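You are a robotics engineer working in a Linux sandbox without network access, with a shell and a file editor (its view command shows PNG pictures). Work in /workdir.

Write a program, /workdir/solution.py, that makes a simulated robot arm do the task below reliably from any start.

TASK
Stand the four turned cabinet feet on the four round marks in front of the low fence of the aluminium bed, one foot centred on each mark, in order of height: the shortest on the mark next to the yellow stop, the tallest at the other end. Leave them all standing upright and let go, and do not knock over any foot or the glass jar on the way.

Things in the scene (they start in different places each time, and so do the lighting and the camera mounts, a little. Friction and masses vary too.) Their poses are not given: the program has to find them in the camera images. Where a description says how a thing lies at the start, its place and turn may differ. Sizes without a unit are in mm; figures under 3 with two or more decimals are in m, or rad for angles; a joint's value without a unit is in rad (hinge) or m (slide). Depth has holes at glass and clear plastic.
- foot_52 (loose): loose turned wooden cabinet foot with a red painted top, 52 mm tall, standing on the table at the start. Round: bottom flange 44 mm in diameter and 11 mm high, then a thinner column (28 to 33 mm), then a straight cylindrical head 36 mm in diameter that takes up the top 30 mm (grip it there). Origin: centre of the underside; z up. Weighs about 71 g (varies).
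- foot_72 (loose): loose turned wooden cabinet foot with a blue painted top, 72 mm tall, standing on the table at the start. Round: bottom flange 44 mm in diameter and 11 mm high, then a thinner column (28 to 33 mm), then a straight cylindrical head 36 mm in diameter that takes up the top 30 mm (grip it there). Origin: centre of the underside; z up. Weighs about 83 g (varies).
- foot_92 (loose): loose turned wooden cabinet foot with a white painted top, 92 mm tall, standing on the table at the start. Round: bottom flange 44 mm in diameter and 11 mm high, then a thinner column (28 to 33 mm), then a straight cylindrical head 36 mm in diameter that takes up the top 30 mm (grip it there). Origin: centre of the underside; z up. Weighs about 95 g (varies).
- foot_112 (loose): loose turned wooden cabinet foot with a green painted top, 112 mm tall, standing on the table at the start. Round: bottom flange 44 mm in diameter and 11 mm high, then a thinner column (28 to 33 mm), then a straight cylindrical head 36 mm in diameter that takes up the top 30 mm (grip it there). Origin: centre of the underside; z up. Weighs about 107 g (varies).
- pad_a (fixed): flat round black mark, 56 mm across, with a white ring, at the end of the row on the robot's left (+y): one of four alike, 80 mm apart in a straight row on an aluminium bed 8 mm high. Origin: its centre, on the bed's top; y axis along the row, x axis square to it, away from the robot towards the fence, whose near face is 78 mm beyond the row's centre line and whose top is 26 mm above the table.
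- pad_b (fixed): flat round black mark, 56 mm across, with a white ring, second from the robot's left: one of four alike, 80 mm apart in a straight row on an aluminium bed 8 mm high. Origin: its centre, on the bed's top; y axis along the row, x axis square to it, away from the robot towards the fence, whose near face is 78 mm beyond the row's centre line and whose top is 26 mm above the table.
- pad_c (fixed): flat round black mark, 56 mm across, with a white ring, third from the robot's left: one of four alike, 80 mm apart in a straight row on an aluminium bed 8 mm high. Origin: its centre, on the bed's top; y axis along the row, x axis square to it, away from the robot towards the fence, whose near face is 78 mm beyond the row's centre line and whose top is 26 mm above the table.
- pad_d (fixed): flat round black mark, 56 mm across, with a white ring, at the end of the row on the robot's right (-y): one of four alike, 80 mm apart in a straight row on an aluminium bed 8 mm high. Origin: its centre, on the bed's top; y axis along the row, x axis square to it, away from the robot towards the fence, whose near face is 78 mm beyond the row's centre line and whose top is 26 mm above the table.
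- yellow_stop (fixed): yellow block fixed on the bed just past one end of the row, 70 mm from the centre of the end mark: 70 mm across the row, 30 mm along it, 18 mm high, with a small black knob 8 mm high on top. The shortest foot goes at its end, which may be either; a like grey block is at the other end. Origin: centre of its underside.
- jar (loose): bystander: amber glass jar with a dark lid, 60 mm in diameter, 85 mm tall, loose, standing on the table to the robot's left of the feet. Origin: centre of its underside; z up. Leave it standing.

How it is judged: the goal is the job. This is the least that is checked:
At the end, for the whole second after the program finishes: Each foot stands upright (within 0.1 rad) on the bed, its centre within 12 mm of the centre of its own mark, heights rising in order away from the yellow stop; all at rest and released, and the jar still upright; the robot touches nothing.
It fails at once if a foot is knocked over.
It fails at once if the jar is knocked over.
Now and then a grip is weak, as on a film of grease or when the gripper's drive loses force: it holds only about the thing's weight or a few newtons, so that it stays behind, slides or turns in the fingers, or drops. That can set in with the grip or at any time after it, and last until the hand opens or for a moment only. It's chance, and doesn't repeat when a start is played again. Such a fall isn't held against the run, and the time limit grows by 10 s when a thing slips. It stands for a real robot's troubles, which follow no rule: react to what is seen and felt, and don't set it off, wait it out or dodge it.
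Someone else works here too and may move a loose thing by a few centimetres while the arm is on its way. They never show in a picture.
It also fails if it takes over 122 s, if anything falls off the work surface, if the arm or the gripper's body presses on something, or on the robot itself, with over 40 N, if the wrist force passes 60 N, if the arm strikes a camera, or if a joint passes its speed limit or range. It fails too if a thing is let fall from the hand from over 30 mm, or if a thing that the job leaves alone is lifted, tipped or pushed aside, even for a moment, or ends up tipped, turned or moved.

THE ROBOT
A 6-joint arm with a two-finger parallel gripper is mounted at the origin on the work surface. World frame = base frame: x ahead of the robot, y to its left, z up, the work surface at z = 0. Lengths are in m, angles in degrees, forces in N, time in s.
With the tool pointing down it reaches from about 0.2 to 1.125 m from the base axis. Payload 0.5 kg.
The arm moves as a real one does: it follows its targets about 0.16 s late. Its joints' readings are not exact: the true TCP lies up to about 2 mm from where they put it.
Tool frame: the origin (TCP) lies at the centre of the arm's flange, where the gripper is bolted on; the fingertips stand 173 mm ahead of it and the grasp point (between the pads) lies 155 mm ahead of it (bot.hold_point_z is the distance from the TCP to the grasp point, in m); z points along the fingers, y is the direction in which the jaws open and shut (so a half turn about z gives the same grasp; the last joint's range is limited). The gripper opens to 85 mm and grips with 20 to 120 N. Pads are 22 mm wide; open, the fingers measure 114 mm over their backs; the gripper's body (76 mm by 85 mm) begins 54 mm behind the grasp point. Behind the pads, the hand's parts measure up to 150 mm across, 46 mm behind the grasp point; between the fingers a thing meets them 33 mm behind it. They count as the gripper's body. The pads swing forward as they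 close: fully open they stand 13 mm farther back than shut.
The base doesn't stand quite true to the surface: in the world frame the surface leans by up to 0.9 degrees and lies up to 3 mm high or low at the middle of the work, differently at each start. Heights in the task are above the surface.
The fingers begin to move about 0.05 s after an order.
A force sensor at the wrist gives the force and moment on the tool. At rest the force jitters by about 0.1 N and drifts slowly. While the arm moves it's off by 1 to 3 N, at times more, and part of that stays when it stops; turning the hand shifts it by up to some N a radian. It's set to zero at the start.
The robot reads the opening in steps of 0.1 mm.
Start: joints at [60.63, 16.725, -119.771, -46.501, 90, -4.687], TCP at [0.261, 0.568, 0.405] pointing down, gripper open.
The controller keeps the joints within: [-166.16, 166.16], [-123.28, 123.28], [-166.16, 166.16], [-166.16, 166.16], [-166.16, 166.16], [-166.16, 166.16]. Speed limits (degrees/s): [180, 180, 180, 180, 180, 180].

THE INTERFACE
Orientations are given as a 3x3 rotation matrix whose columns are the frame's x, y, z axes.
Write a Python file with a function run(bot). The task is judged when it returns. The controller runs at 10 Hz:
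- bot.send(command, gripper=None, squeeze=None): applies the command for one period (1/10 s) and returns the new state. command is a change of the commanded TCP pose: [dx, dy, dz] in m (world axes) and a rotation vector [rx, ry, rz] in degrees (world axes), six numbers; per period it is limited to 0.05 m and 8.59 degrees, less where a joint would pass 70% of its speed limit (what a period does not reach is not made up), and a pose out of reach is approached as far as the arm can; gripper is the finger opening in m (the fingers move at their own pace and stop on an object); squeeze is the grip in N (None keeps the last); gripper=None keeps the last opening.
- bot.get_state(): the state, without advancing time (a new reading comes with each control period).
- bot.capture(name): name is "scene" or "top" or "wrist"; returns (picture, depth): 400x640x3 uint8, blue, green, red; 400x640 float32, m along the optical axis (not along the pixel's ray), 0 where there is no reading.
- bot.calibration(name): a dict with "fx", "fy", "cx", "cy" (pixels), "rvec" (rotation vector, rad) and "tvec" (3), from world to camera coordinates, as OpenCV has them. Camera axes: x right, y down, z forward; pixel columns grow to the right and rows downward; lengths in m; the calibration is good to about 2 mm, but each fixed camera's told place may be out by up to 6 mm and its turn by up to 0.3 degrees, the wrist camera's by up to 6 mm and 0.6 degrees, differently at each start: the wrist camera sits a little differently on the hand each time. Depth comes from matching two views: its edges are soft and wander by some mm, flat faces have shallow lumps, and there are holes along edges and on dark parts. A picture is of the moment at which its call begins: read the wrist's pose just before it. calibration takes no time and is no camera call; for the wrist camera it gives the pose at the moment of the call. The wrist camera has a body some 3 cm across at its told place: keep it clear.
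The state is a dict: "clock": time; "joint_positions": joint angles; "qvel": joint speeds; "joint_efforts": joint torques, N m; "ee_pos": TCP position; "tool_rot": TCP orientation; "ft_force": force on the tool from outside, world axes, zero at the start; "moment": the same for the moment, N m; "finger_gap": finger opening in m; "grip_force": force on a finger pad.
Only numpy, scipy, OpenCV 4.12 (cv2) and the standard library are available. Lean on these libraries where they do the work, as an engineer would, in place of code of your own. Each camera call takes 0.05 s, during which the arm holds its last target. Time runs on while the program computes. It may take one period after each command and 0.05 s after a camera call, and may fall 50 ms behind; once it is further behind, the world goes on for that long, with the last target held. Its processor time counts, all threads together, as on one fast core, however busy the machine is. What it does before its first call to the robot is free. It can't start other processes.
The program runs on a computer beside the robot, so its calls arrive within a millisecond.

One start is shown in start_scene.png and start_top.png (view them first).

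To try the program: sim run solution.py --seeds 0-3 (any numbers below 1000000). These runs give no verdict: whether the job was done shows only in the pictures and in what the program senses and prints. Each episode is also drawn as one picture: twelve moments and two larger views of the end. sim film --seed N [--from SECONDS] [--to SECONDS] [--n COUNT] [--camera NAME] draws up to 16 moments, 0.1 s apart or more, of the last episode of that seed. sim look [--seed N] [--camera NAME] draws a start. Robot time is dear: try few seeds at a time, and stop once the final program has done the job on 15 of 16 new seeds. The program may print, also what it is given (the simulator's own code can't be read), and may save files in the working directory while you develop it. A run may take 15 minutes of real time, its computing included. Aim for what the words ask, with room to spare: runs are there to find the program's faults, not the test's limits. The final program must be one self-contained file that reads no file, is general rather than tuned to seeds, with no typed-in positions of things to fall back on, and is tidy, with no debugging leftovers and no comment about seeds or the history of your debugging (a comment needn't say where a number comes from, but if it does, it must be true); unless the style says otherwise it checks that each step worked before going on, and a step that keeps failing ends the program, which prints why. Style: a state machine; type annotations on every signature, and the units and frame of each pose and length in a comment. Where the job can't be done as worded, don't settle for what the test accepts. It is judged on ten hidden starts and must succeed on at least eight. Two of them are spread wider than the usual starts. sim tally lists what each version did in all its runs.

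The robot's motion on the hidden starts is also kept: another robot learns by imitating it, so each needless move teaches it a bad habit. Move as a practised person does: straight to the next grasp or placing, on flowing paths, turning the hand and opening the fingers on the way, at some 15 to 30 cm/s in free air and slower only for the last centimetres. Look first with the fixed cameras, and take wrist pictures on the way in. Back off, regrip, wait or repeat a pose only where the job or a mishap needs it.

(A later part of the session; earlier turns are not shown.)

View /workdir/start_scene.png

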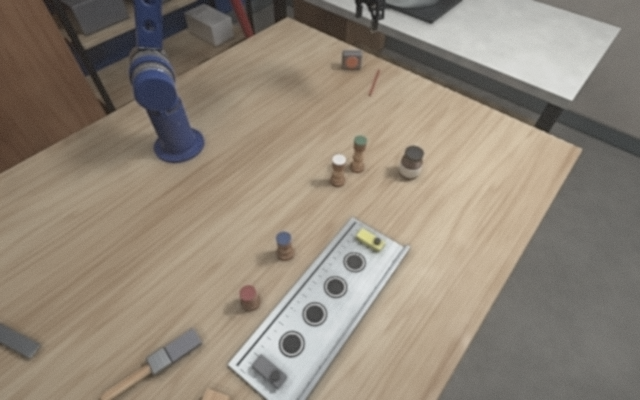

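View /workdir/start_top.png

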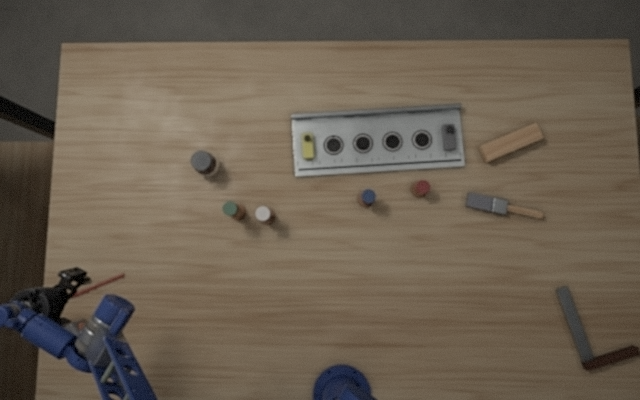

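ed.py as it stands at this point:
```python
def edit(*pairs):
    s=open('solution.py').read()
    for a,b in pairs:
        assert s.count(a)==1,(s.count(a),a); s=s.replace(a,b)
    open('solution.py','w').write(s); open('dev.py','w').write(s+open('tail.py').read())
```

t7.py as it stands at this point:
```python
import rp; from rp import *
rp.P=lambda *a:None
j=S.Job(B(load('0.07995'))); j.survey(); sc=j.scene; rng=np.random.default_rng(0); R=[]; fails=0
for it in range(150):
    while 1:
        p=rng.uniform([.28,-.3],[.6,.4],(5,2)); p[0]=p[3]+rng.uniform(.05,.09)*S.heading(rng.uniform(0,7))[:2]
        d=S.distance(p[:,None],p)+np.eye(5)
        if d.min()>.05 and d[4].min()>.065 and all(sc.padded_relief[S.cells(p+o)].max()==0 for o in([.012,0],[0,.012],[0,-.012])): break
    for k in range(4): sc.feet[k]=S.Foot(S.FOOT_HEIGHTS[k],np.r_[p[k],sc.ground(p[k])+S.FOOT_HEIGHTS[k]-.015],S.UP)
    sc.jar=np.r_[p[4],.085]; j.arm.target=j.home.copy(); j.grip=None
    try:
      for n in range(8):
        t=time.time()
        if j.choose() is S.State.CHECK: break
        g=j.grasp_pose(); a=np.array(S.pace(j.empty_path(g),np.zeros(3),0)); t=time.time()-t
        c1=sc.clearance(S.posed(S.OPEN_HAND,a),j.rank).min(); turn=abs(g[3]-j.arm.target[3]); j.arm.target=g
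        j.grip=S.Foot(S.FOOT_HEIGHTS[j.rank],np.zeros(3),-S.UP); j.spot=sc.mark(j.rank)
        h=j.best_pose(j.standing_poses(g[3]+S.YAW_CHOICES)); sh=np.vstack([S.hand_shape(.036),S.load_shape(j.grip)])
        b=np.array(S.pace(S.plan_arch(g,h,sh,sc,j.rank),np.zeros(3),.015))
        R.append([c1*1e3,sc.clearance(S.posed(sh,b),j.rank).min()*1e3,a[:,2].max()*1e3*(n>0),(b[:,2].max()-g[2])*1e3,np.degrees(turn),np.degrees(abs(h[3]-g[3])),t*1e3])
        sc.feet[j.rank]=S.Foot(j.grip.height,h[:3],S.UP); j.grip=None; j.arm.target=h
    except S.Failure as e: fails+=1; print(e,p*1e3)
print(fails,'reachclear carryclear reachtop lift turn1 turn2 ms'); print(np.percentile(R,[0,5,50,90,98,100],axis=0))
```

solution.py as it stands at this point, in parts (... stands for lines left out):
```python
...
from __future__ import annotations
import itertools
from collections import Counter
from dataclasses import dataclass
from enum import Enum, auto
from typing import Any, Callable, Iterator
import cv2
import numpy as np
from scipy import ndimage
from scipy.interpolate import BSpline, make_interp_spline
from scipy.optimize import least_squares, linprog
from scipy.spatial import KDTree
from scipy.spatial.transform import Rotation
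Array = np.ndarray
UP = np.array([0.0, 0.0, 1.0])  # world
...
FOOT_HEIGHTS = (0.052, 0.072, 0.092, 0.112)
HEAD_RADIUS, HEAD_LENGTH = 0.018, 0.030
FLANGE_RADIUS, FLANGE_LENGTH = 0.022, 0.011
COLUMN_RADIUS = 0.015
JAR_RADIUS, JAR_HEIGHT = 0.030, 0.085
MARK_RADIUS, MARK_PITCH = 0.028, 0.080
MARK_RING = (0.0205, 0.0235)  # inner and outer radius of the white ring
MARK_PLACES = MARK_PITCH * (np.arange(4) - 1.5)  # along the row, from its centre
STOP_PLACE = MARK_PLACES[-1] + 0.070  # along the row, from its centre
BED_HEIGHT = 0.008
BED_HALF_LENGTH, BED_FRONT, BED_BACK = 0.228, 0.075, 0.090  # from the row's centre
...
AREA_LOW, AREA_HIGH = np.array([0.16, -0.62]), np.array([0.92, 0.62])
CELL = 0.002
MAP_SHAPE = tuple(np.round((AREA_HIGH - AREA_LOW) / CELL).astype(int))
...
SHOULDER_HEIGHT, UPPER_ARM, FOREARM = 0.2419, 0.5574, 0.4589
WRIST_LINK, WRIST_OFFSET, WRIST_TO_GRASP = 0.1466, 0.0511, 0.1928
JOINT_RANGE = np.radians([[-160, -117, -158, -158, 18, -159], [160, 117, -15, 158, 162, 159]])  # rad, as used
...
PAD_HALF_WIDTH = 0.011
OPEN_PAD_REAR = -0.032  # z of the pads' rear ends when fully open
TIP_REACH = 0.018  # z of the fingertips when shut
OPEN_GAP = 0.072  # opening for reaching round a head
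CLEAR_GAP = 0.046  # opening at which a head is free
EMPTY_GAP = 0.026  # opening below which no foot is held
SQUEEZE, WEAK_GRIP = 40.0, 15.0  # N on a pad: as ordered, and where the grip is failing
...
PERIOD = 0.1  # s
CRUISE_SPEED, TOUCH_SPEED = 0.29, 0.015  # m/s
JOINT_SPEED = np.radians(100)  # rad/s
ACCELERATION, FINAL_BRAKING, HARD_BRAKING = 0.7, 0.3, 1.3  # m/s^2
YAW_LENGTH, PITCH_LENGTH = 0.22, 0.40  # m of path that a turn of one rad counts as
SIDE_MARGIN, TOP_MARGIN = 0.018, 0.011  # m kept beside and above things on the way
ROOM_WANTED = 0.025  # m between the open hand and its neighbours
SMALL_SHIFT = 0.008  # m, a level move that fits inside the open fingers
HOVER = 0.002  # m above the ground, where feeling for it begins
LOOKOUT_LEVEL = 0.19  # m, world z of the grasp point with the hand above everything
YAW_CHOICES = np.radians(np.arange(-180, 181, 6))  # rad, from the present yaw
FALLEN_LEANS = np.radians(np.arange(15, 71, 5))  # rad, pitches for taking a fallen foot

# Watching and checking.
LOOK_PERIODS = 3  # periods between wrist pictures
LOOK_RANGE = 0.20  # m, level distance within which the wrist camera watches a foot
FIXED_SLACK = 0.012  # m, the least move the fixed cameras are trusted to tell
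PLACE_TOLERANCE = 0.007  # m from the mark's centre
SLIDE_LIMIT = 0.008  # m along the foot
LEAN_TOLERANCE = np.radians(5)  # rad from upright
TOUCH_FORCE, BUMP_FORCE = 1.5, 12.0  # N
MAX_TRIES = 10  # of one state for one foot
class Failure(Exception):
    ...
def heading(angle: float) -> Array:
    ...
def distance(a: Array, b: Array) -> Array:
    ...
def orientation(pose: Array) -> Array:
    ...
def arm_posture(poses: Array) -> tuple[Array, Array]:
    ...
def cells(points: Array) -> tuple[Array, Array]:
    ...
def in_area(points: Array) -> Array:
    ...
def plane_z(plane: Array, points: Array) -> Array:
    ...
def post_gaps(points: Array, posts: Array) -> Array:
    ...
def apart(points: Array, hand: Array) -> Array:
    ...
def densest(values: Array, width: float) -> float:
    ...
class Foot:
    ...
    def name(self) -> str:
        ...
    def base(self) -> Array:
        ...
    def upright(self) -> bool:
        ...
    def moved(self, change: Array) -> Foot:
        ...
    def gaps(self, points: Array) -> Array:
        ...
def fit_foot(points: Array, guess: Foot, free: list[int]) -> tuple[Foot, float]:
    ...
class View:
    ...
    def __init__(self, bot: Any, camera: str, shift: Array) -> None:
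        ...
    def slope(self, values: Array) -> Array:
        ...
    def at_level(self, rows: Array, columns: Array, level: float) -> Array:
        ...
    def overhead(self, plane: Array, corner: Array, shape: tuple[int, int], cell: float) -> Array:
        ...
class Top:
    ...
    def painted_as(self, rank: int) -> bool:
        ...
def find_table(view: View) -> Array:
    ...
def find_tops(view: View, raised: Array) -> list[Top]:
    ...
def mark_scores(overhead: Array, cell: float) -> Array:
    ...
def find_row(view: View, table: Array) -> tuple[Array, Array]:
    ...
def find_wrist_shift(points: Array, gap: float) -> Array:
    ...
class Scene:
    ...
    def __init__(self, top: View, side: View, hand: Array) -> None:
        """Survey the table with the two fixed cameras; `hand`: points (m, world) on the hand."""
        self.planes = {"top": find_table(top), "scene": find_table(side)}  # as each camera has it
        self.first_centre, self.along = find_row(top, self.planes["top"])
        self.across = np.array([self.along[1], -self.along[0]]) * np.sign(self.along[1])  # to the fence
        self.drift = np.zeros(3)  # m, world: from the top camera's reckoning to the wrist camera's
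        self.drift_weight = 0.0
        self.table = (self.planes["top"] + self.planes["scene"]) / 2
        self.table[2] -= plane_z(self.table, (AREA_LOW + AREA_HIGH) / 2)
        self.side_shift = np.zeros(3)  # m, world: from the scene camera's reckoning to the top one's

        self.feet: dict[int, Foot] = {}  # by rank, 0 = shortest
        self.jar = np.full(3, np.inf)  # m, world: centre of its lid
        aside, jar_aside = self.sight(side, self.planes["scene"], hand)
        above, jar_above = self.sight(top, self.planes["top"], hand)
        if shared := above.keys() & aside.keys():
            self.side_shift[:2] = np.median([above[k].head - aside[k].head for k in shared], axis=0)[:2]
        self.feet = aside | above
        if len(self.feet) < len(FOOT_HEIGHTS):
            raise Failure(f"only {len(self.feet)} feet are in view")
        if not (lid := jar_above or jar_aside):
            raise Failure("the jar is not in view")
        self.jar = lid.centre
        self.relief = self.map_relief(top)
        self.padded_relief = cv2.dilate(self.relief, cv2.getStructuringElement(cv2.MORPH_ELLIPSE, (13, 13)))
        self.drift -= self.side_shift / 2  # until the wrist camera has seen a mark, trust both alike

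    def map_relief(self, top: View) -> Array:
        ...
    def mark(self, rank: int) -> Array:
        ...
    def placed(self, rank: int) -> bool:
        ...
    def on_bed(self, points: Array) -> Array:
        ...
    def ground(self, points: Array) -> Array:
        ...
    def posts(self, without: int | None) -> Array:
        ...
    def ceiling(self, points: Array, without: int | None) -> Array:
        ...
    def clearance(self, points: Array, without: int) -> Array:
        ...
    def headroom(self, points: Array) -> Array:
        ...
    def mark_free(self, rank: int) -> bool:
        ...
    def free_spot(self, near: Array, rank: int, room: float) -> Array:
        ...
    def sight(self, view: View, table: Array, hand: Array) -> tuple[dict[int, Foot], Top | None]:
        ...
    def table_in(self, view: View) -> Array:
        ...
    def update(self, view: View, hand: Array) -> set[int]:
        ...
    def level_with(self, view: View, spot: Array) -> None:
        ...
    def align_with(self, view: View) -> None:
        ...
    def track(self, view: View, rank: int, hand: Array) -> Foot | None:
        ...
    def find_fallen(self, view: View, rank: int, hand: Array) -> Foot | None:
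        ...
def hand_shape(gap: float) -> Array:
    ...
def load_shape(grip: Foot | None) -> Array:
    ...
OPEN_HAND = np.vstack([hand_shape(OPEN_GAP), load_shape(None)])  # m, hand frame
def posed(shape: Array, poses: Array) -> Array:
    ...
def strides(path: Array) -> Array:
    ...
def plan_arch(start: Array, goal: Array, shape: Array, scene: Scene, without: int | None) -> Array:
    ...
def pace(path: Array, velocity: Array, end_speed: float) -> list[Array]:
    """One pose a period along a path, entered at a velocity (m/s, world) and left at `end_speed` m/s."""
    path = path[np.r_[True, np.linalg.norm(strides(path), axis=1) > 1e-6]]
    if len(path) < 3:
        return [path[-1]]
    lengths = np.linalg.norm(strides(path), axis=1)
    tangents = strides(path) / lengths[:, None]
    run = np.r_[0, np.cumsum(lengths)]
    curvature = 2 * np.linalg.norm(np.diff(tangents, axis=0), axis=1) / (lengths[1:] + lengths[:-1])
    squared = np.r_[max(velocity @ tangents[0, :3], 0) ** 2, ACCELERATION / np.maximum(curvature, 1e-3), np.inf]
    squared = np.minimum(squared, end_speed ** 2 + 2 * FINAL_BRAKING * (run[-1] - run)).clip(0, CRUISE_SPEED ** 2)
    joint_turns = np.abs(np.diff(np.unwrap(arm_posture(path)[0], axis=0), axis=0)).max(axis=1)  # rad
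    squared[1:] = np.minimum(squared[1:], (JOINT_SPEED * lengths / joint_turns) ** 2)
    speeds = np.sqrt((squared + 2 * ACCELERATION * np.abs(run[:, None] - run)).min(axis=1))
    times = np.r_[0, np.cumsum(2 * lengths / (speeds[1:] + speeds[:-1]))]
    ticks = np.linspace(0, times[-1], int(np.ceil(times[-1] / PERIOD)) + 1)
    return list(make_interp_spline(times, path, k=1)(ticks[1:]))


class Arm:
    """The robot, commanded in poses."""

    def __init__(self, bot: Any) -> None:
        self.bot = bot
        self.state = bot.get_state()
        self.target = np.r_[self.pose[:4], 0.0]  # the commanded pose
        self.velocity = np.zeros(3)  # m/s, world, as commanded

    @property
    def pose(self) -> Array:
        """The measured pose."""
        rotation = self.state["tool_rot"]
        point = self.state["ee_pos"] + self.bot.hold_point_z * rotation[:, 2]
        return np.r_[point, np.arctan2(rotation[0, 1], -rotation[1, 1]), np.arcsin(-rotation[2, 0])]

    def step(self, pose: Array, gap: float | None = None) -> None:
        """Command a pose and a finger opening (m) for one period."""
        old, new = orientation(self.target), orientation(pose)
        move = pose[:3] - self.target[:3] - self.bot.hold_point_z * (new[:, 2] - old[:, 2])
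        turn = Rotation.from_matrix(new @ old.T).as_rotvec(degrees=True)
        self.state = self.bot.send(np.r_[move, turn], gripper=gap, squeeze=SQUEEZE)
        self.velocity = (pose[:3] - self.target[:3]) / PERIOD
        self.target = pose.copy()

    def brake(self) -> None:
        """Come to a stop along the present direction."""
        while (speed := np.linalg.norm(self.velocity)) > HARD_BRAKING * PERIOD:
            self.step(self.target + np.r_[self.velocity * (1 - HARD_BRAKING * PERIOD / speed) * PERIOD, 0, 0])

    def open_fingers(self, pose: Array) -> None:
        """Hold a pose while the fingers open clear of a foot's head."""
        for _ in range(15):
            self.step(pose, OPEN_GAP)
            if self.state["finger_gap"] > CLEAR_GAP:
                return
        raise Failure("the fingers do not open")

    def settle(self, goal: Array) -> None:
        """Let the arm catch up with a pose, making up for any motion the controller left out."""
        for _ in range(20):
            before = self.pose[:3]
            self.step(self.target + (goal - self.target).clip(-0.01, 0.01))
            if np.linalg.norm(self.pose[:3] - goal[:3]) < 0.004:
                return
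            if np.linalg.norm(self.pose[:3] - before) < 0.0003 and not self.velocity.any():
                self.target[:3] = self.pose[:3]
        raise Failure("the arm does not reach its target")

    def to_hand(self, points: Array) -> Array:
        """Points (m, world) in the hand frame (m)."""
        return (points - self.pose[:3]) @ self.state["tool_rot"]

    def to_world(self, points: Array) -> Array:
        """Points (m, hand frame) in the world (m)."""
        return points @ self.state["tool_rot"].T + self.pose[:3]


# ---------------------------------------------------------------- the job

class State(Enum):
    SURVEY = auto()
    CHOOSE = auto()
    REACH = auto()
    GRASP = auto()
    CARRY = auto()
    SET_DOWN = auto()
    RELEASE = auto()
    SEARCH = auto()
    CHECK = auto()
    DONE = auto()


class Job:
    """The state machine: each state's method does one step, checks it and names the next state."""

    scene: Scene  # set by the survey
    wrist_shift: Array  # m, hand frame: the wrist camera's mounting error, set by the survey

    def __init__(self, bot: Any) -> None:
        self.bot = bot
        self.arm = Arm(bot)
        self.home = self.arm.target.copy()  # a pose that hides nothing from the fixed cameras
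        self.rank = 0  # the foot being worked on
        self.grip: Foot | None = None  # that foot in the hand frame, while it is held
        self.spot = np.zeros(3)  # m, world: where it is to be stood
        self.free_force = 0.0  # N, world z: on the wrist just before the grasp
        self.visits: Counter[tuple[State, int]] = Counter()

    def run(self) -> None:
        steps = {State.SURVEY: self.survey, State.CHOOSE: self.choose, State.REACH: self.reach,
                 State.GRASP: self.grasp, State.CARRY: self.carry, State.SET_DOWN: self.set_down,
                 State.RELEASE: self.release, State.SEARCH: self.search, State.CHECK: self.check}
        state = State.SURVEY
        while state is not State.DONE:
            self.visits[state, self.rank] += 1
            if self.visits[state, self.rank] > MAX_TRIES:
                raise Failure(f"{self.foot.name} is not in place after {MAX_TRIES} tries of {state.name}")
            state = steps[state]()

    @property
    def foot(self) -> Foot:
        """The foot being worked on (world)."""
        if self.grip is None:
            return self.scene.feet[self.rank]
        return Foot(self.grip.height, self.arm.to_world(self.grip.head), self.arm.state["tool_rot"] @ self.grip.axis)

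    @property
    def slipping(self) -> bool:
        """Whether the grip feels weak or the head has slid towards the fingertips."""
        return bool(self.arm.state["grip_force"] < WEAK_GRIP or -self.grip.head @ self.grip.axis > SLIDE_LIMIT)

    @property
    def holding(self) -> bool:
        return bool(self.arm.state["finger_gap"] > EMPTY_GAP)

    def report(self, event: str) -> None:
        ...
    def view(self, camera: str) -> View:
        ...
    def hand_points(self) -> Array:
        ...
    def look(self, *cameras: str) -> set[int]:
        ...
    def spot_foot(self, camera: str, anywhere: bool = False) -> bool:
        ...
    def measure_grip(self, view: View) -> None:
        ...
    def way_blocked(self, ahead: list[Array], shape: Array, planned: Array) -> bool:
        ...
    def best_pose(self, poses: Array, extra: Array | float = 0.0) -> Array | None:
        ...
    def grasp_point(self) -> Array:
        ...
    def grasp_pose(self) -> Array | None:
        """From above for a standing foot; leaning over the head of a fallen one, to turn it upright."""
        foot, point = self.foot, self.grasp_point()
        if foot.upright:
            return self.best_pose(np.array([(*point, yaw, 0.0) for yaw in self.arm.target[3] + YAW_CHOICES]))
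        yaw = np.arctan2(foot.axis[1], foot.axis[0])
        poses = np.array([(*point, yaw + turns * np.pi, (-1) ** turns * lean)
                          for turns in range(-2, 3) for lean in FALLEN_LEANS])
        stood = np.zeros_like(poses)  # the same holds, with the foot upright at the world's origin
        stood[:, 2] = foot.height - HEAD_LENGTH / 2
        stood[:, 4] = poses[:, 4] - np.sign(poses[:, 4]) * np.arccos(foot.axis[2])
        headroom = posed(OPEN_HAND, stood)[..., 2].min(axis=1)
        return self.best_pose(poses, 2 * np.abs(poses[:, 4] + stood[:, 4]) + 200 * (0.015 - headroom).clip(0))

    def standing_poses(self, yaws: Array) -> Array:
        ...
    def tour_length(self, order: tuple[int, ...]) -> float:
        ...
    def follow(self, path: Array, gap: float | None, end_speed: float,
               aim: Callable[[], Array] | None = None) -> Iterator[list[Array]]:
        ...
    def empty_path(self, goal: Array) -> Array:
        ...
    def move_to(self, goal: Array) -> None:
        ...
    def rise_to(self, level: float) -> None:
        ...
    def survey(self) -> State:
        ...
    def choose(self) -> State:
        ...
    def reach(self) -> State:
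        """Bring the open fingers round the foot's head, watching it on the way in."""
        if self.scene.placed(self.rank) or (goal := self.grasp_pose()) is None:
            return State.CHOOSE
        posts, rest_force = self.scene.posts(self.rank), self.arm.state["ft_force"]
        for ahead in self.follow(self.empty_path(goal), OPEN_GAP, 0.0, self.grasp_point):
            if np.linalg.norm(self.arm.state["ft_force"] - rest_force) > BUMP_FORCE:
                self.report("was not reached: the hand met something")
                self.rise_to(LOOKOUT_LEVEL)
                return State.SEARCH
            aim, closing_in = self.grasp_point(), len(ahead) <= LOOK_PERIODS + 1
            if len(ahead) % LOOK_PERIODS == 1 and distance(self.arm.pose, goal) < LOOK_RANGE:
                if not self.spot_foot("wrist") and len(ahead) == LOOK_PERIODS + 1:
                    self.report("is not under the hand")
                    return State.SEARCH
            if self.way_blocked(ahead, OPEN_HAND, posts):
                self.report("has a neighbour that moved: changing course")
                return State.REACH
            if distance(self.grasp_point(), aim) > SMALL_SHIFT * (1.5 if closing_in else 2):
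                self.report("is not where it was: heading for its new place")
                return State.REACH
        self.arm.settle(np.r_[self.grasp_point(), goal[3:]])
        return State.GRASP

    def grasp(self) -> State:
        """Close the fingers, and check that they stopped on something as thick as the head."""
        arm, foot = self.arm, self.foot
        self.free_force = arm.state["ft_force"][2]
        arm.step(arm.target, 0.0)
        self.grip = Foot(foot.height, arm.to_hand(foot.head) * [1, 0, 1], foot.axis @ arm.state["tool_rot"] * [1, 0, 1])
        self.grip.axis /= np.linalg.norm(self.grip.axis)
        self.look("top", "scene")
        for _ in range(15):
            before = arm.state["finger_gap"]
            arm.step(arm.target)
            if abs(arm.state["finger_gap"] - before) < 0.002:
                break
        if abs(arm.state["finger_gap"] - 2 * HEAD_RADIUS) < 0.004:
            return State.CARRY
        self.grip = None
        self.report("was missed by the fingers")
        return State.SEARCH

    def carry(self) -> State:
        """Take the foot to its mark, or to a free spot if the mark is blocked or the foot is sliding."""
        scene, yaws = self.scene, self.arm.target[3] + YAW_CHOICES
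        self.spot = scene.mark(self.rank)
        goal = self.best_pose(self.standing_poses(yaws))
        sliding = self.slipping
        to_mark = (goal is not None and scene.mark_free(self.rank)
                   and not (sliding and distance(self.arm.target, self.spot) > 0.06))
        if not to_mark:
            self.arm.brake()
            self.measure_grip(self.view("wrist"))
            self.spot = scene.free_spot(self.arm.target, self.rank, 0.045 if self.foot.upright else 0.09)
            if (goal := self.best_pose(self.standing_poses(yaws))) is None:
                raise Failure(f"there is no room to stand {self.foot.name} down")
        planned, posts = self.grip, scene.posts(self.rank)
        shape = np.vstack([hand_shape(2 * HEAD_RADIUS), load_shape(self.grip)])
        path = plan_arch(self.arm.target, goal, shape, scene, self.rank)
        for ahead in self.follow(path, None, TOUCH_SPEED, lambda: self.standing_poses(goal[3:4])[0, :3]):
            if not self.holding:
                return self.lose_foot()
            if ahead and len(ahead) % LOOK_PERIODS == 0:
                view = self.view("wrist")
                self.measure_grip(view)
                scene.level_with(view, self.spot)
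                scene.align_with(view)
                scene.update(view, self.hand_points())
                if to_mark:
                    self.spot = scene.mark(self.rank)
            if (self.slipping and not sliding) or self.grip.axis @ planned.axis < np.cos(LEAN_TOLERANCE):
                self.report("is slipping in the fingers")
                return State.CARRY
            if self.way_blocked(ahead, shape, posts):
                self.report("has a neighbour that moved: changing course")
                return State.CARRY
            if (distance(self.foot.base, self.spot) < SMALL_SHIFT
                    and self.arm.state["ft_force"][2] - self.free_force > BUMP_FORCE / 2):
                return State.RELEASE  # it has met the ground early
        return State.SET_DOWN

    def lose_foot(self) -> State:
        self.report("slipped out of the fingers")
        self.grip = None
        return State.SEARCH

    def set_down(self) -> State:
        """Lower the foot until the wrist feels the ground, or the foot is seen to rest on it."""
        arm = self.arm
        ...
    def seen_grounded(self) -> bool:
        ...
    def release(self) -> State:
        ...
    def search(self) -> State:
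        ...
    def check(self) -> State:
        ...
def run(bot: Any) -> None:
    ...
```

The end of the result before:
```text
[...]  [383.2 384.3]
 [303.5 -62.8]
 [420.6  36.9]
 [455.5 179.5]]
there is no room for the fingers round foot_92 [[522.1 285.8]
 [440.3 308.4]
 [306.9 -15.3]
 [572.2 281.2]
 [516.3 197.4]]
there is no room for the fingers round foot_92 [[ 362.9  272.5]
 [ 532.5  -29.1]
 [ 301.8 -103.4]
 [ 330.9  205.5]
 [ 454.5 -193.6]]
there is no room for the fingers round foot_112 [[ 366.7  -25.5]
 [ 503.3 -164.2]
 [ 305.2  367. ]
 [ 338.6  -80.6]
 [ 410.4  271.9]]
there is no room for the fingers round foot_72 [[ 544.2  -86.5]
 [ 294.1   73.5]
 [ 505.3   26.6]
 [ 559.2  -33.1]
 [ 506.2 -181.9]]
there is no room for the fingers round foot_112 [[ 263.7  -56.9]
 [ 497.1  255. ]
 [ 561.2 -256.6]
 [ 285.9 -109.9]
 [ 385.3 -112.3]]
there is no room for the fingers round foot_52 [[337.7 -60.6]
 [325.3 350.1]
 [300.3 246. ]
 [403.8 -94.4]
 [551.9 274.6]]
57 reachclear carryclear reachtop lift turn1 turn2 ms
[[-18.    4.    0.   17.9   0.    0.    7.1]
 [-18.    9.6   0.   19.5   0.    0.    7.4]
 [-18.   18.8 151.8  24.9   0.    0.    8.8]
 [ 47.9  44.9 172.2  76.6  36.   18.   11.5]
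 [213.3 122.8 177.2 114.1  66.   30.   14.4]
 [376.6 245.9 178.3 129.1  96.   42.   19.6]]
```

```bash
cd /workdir; python3 - <<'E'
from ed import edit
edit(
('''"""From above for a standing foot; leaning over the head of a fallen one, to turn it upright."""''',
 '''"""As straight down as the arm can for a standing foot; leaning over the head of a fallen one."""'''),
("""            return self.best_pose(np.array([(*point, yaw, 0.0) for yaw in self.arm.target[3] + YAW_CHOICES]))
""","""            for lean in STANDING_LEANS:
                poses = [(*point, yaw, pitch) for yaw in self.arm.target[3] + YAW_CHOICES for pitch in {-lean, lean}]
                if (pose := self.best_pose(np.array(poses))) is not None:
                    return pose
            return None
"""),
("FALLEN_LEANS =","STANDING_LEANS = np.radians([0, 15, 30])  # rad, pitches for taking a standing foot\nFALLEN_LEANS ="),
("            if self.way_blocked(ahead, OPEN_HAND","            if self.scene.placed(self.rank):\n                self.arm.brake()\n                return State.CHOOSE\n            if self.way_blocked(ahead, OPEN_HAND"),
("""before) < 0.002:
                break""","""before) < (0.002 if arm.state["grip_force"] > WEAK_GRIP else 0.0003):
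                break"""),
("0.045 if self.foot.upright","0.032 if self.foot.upright"),
("    def holding(self) -> bool:\n",'    def holding(self) -> bool:\n        """Whether something keeps the fingers apart."""\n'),
("    def lose_foot(self) -> State:\n",'    def lose_foot(self) -> State:\n        """Note that the hand is empty, and go looking."""\n'),
("        self.first_centre, self.along = find_row(top, self.planes[\"top\"])\n","        self.first_centre, self.along = find_row(top, self.planes[\"top\"])  # m and unit vector, world xy\n"),
)
E
sed -i 's/np.zeros(3),-S.UP)/np.zeros(3),S.UP@S.orientation(g))/; s/S.posed(S.OPEN_HAND,a)/S.posed(S.hand_shape(.072),a)/; s/print(e,p\*1e3)/print(e,(p*1e3).ravel())/' t7.py; python3 t7.py; python3 -m pyflakes solution.py 2>&1 | head -5; awk 'length>120' solution.py; sim run solution.py --seeds 100-107 | grep -v drawn
```

```text
0 reachclear carryclear reachtop lift turn1 turn2 ms
[[  3.2   3.2   0.   17.9   0.    0.    6.5]
 [ 11.4   9.5   0.   19.6   0.    0.    6.9]
 [ 18.   18.  151.7  25.3   0.    0.    7.8]
 [ 44.9  42.8 173.   98.8  42.   30.   15.5]
 [179.7 105.4 177.3 124.8  78.  102.   23.4]
 [376.6 245.9 178.3 135.1 180.  126.   29.4]]
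seed 100: ran (27.25 s)
  peaks (forces smoothed over 0.04 s; joint_speed as a share of its limit): {'wrist_N': 7.54, 'joint_speed': 0.19}
  printed:
      6.2 s: foot_52 stands 2.1 mm from its mark
     12.1 s: foot_72 stands 2.0 mm from its mark
     18.0 s: foot_112 stands 2.7 mm from its mark
     24.6 s: foot_92 stands 1.6 mm from its mark
    Done: all four feet stand on their marks.
seed 101: ran (29.75 s)
  peaks (forces smoothed over 0.04 s; joint_speed as a share of its limit): {'wrist_N': 6.37, 'joint_speed': 0.18}
  printed:
      3.4 s: foot_92 is slipping in the fingers
      4.2 s: foot_92 stands 362.7 mm from its mark
      8.7 s: foot_92 stands 2.7 mm from its mark
     13.9 s: foot_112 stands 1.0 mm from its mark
     21.6 s: foot_52 stands 2.2 mm from its mark
     26.2 s: foot_72 is slipping in the fingers
     27.1 s: foot_72 stands 1.9 mm from its mark
    Done: all four feet stand on their marks.
seed 102: ran (26.5 s)
  peaks (forces smoothed over 0.04 s; joint_speed as a share of its limit): {'wrist_N': 8.02, 'joint_speed': 0.19}; upsets: ['foot_52 was moved 26 mm at 7.8 s']
  printed:
      6.5 s: foot_92 stands 2.5 mm from its mark
     12.2 s: foot_112 stands 2.6 mm from its mark
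     17.9 s: foot_72 stands 2.7 mm from its mark
     23.8 s: foot_52 stands 1.8 mm from its mark
    Done: all four feet stand on their marks.
seed 103: ran (27.1 s)
  peaks (forces smoothed over 0.04 s; joint_speed as a share of its limit): {'wrist_N': 6.14, 'joint_speed': 0.18}; upsets: ['foot_52 was moved 18 mm at 5.8 s']
  printed:
      6.5 s: foot_112 stands 2.0 mm from its mark
     13.2 s: foot_72 stands 1.8 mm from its mark
     18.2 s: foot_52 stands 2.5 mm from its mark
     24.5 s: foot_92 stands 2.4 mm from its mark
    Done: all four feet stand on their marks.
seed 104: ran (25.85 s)
  peaks (forces smoothed over 0.04 s; joint_speed as a share of its limit): {'wrist_N': 7.21, 'joint_speed': 0.18}
  printed:
      6.4 s: foot_72 stands 1.6 mm from its mark
     11.9 s: foot_52 stands 2.2 mm from its mark
     17.8 s: foot_92 stands 1.7 mm from its mark
     23.4 s: foot_112 stands 1.5 mm from its mark
    Done: all four feet stand on their marks.
seed 105: ran (25.7 s)
  peaks (forces smoothed over 0.04 s; joint_speed as a share of its limit): {'wrist_N': 5.74, 'joint_speed': 0.19}; upsets: ['foot_52 was moved 29 mm at 2.1 s']
  printed:
      6.7 s: foot_92 stands 2.4 mm from its mark
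     11.8 s: foot_112 stands 1.5 mm from its mark
     17.9 s: foot_72 stands 2.5 mm from its mark
     23.0 s: foot_52 stands 2.1 mm from its mark
    Done: all four feet stand on their marks.
seed 106: ran (27.25 s)
  peaks (forces smoothed over 0.04 s; joint_speed as a share of its limit): {'wrist_N': 5.34, 'joint_speed': 0.19}
  printed:
      6.7 s: foot_92 stands 1.6 mm from its mark
     12.3 s: foot_112 stands 2.3 mm from its mark
     18.2 s: foot_72 stands 2.5 mm from its mark
     24.6 s: foot_52 stands 2.2 mm from its mark
    Done: all four feet stand on their marks.
seed 107: ran (26.4 s)
  peaks (forces smoothed over 0.04 s; joint_speed as a share of its limit): {'wrist_N': 5.85, 'joint_speed': 0.19}
  printed:
      6.2 s: foot_112 stands 1.9 mm from its mark
     11.3 s: foot_92 stands 2.0 mm from its mark
     17.8 s: foot_72 stands 2.3 mm from its mark
     23.7 s: foot_52 stands 2.0 mm from its mark
    Done: all four feet stand on their marks.
8 run
```

```bash
cd /workdir; sim run solution.py --seeds 108-115 | grep -v drawn; python3 - <<'E'
import cv2,glob,numpy as np
for n,r in(('a',range(100,108)),('b',range(108,116))):
    T=[]
    for s in r:
        im=cv2.imread(sorted(glob.glob('pics/film_*_%d.png'%s))[-1])
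        t=np.hstack([cv2.resize(im[675:,:600],(360,270)),cv2.resize(im[735:960,680:1100],(504,270),interpolation=cv2.INTER_CUBIC)]); cv2.putText(t,str(s),(365,22),0,.7,(0,0,255),2); T.append(t)
    cv2.imwrite(n+'.png',np.vstack([np.hstack(T[i:i+2]) for i in range(0,8,2)]))
E
sim tally
```

View /workdir/a.png

View /workdir/b.png

```text
seed 108: ran (30.65 s)
  peaks (forces smoothed over 0.04 s; joint_speed as a share of its limit): {'wrist_N': 6.34, 'joint_speed': 0.19}; upsets: ['foot_52 was moved 27 mm at 16.5 s']
  printed:
      6.5 s: foot_72 stands 2.5 mm from its mark
      9.8 s: foot_92 is slipping in the fingers
     10.4 s: foot_92 stands 228.8 mm from its mark
     14.4 s: foot_92 stands 2.2 mm from its mark
     20.1 s: foot_112 stands 2.0 mm from its mark
     27.9 s: foot_52 stands 1.8 mm from its mark
    Done: all four feet stand on their marks.
seed 109: ran (26.35 s)
  peaks (forces smoothed over 0.04 s; joint_speed as a share of its limit): {'wrist_N': 8.59, 'joint_speed': 0.19}
  printed:
      6.5 s: foot_72 stands 1.4 mm from its mark
     12.1 s: foot_112 stands 2.0 mm from its mark
     17.8 s: foot_92 stands 2.3 mm from its mark
     23.6 s: foot_52 stands 2.4 mm from its mark
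    Done: all four feet stand on their marks.
seed 110: ran (27.15 s)
  peaks (forces smoothed over 0.04 s; joint_speed as a share of its limit): {'wrist_N': 9.52, 'joint_speed': 0.19}
  printed:
      6.0 s: foot_92 stands 2.1 mm from its mark
     12.3 s: foot_112 stands 1.1 mm from its mark
     18.9 s: foot_72 stands 1.7 mm from its mark
     24.4 s: foot_52 stands 2.2 mm from its mark
    Done: all four feet stand on their marks.
seed 111: ran (29.35 s)
  peaks (forces smoothed over 0.04 s; joint_speed as a share of its limit): {'wrist_N': 5.61, 'joint_speed': 0.3}
  printed:
      3.7 s: foot_92 is slipping in the fingers
      4.3 s: foot_92 stands 239.1 mm from its mark
      8.2 s: foot_92 stands 2.9 mm from its mark
     14.3 s: foot_52 stands 1.9 mm from its mark
     20.7 s: foot_112 stands 1.7 mm from its mark
     26.8 s: foot_72 stands 1.3 mm from its mark
    Done: all four feet stand on their marks.
seed 112: ran (27.9 s)
  peaks (forces smoothed over 0.04 s; joint_speed as a share of its limit): {'wrist_N': 6.21, 'joint_speed': 0.19}
  printed:
      3.8 s: foot_112 is slipping in the fingers
      4.5 s: foot_112 stands 168.1 mm from its mark
      8.1 s: foot_112 stands 2.1 mm from its mark
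     13.6 s: foot_72 stands 1.3 mm from its mark
     19.2 s: foot_52 stands 2.6 mm from its mark
     25.4 s: foot_92 stands 2.4 mm from its mark
    Done: all four feet stand on their marks.
seed 113: ran (27.2 s)
  peaks (forces smoothed over 0.04 s; joint_speed as a share of its limit): {'wrist_N': 6.18, 'joint_speed': 0.18}
  printed:
      6.3 s: foot_92 stands 3.2 mm from its mark
     12.0 s: foot_52 stands 2.6 mm from its mark
     18.6 s: foot_112 stands 3.4 mm from its mark
     24.6 s: foot_72 stands 2.5 mm from its mark
    Done: all four feet stand on their marks.
seed 114: ran (26.4 s)
  peaks (forces smoothed over 0.04 s; joint_speed as a share of its limit): {'wrist_N': 7.68, 'joint_speed': 0.17}
  printed:
      6.8 s: foot_72 stands 1.3 mm from its mark
     11.9 s: foot_52 stands 2.0 mm from its mark
     18.4 s: foot_92 stands 1.0 mm from its mark
     24.0 s: foot_112 stands 3.4 mm from its mark
    Done: all four feet stand on their marks.
seed 115: ran (27.3 s)
  peaks (forces smoothed over 0.04 s; joint_speed as a share of its limit): {'wrist_N': 7.09, 'joint_speed': 0.2}
  printed:
      6.2 s: foot_92 stands 2.0 mm from its mark
     13.1 s: foot_112 stands 3.1 mm from its mark
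     18.6 s: foot_72 stands 2.5 mm from its mark
     24.6 s: foot_52 stands 1.6 mm from its mark
    Done: all four feet stand on their marks.
8 run
version 1, grab.py: 8 runs, on seeds 0-7; peak wrist force 0 N, highest fall 0 mm, largest shift of a thing to be left alone 0 mm
version 2, dev.py: 1 runs, on seeds 0; peak wrist force 14 N, highest fall 0 mm, largest shift of a thing to be left alone 0 mm
version 3, dev.py: 5 runs, on seeds 0-4; peak wrist force 10 N, highest fall 0 mm, largest shift of a thing to be left alone 0 mm
version 4, dev.py: 6 runs, on seeds 4-9; peak wrist force 10 N, highest fall 0 mm, largest shift of a thing to be left alone 0 mm
version 5, dev.py: 8 runs, on seeds 9-16; peak wrist force 16 N, highest fall 0 mm, largest shift of a thing to be left alone 0 mm
version 6, dev_drop.py: 4 runs, on seeds 10-13; peak wrist force 13 N, highest fall 11 mm, largest shift of a thing to be left alone 0 mm
version 7, dev_drop.py: 1 runs, on seeds 11; peak wrist force 13 N, highest fall 6 mm, largest shift of a thing to be left alone 0 mm
version 8, dev_tip.py: 4 runs, on seeds 5-8; peak wrist force 25 N, highest fall 3 mm, largest shift of a thing to be left alone 0 mm
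version 9, dev_tip.py: 4 runs, on seeds 5,7-8,16; peak wrist force 11 N, highest fall 3 mm, largest shift of a thing to be left alone 0 mm
version 10, dev_tip.py: 3 runs, on seeds 16-18; peak wrist force 12 N, highest fall 3 mm, largest shift of a thing to be left alone 0 mm
version 11, solution.py as it stands: 16 runs, on seeds 100-115; peak wrist force 10 N, highest fall 0 mm, largest shift of a thing to be left alone 0 mm
```

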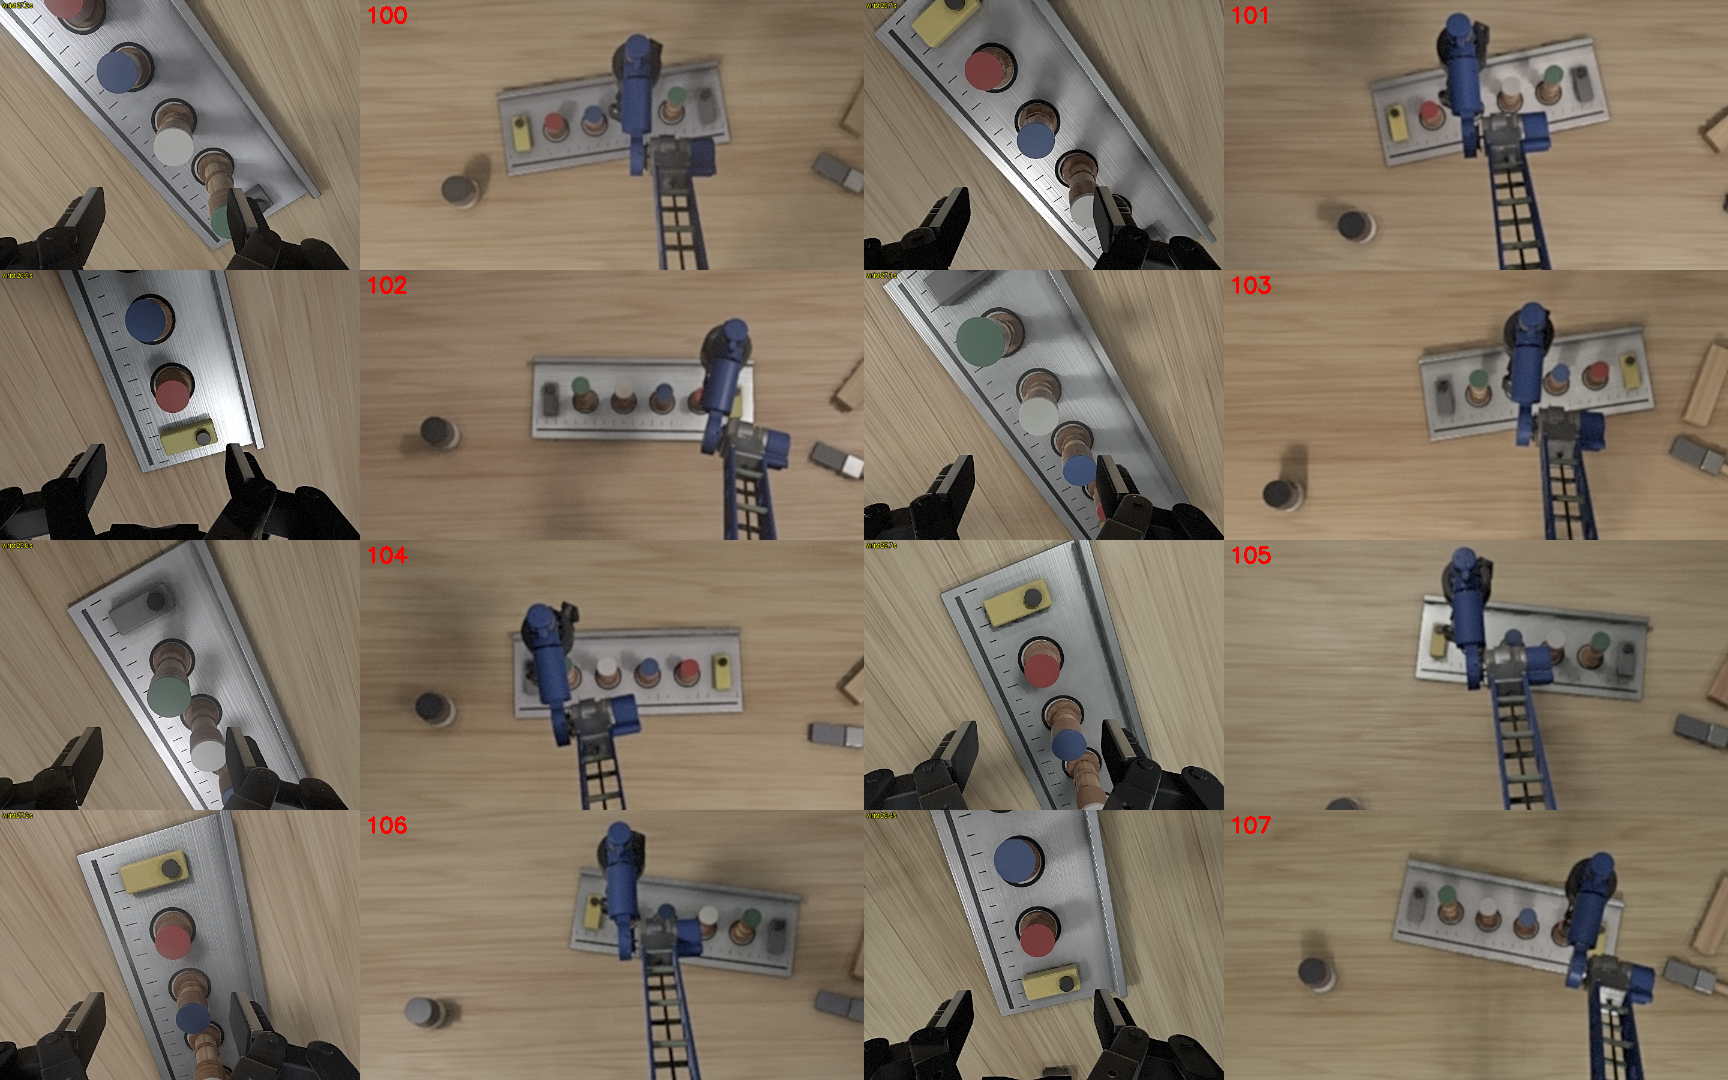

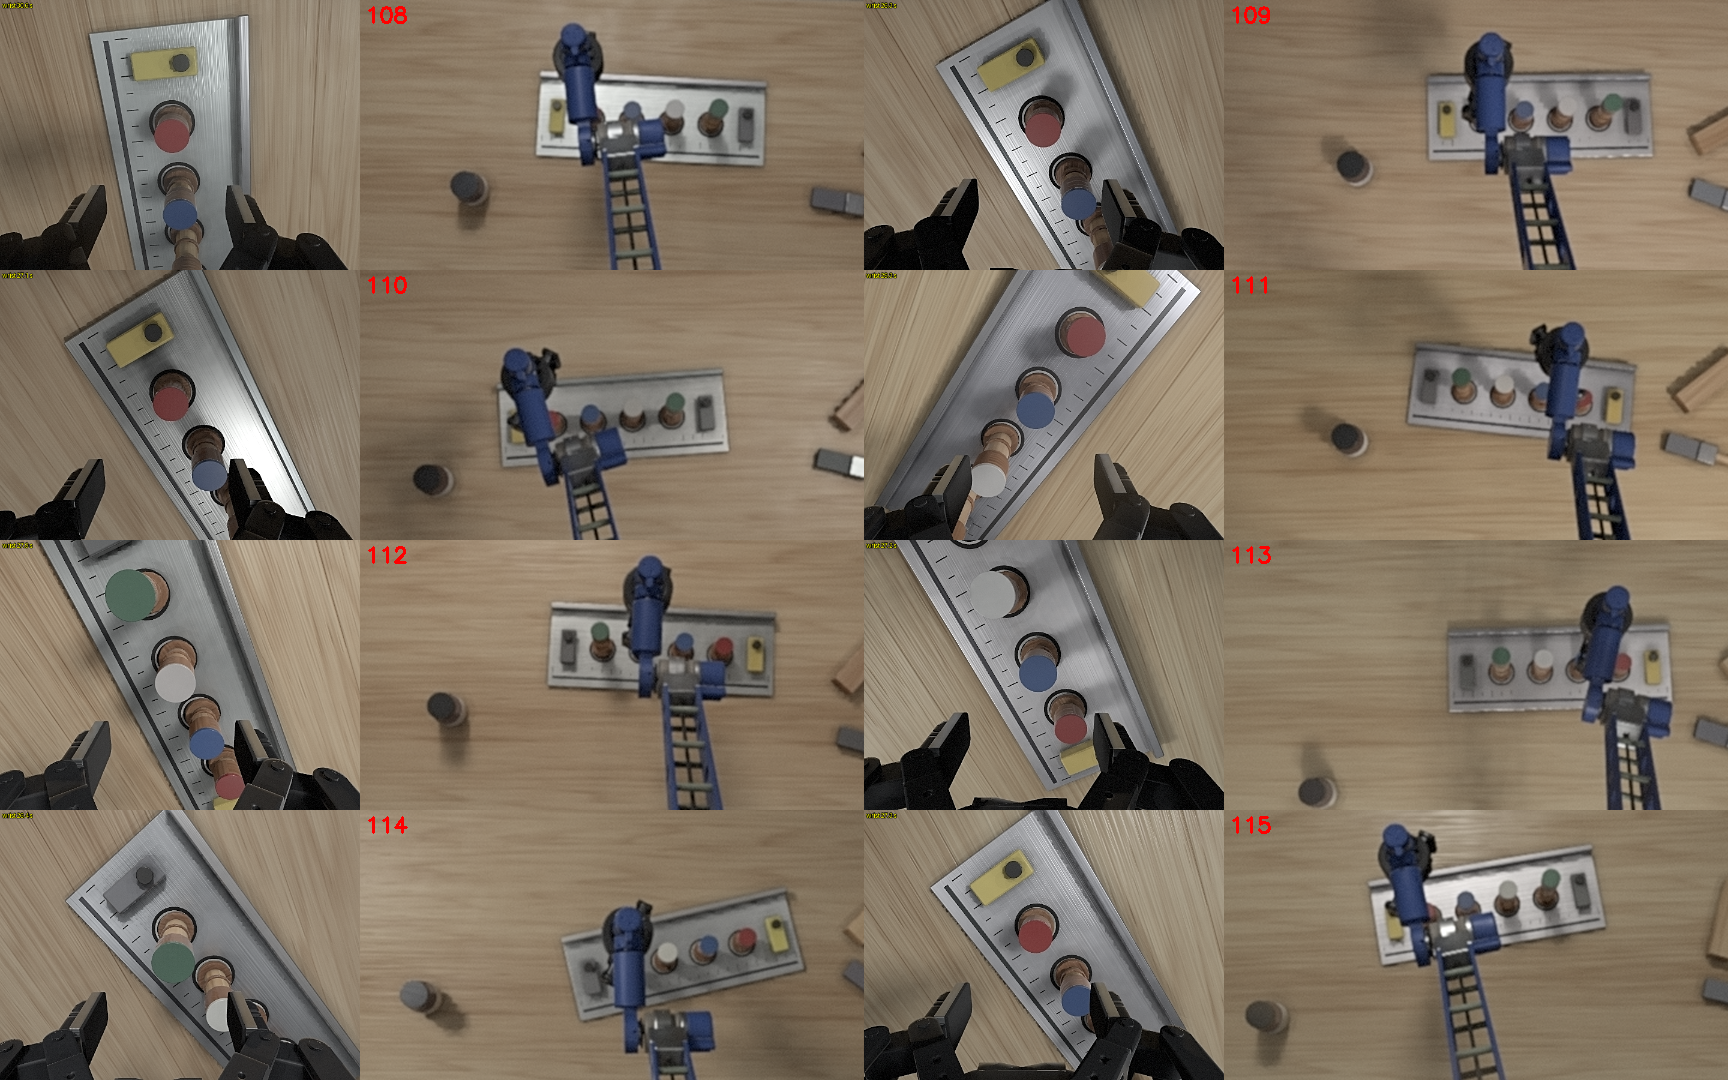

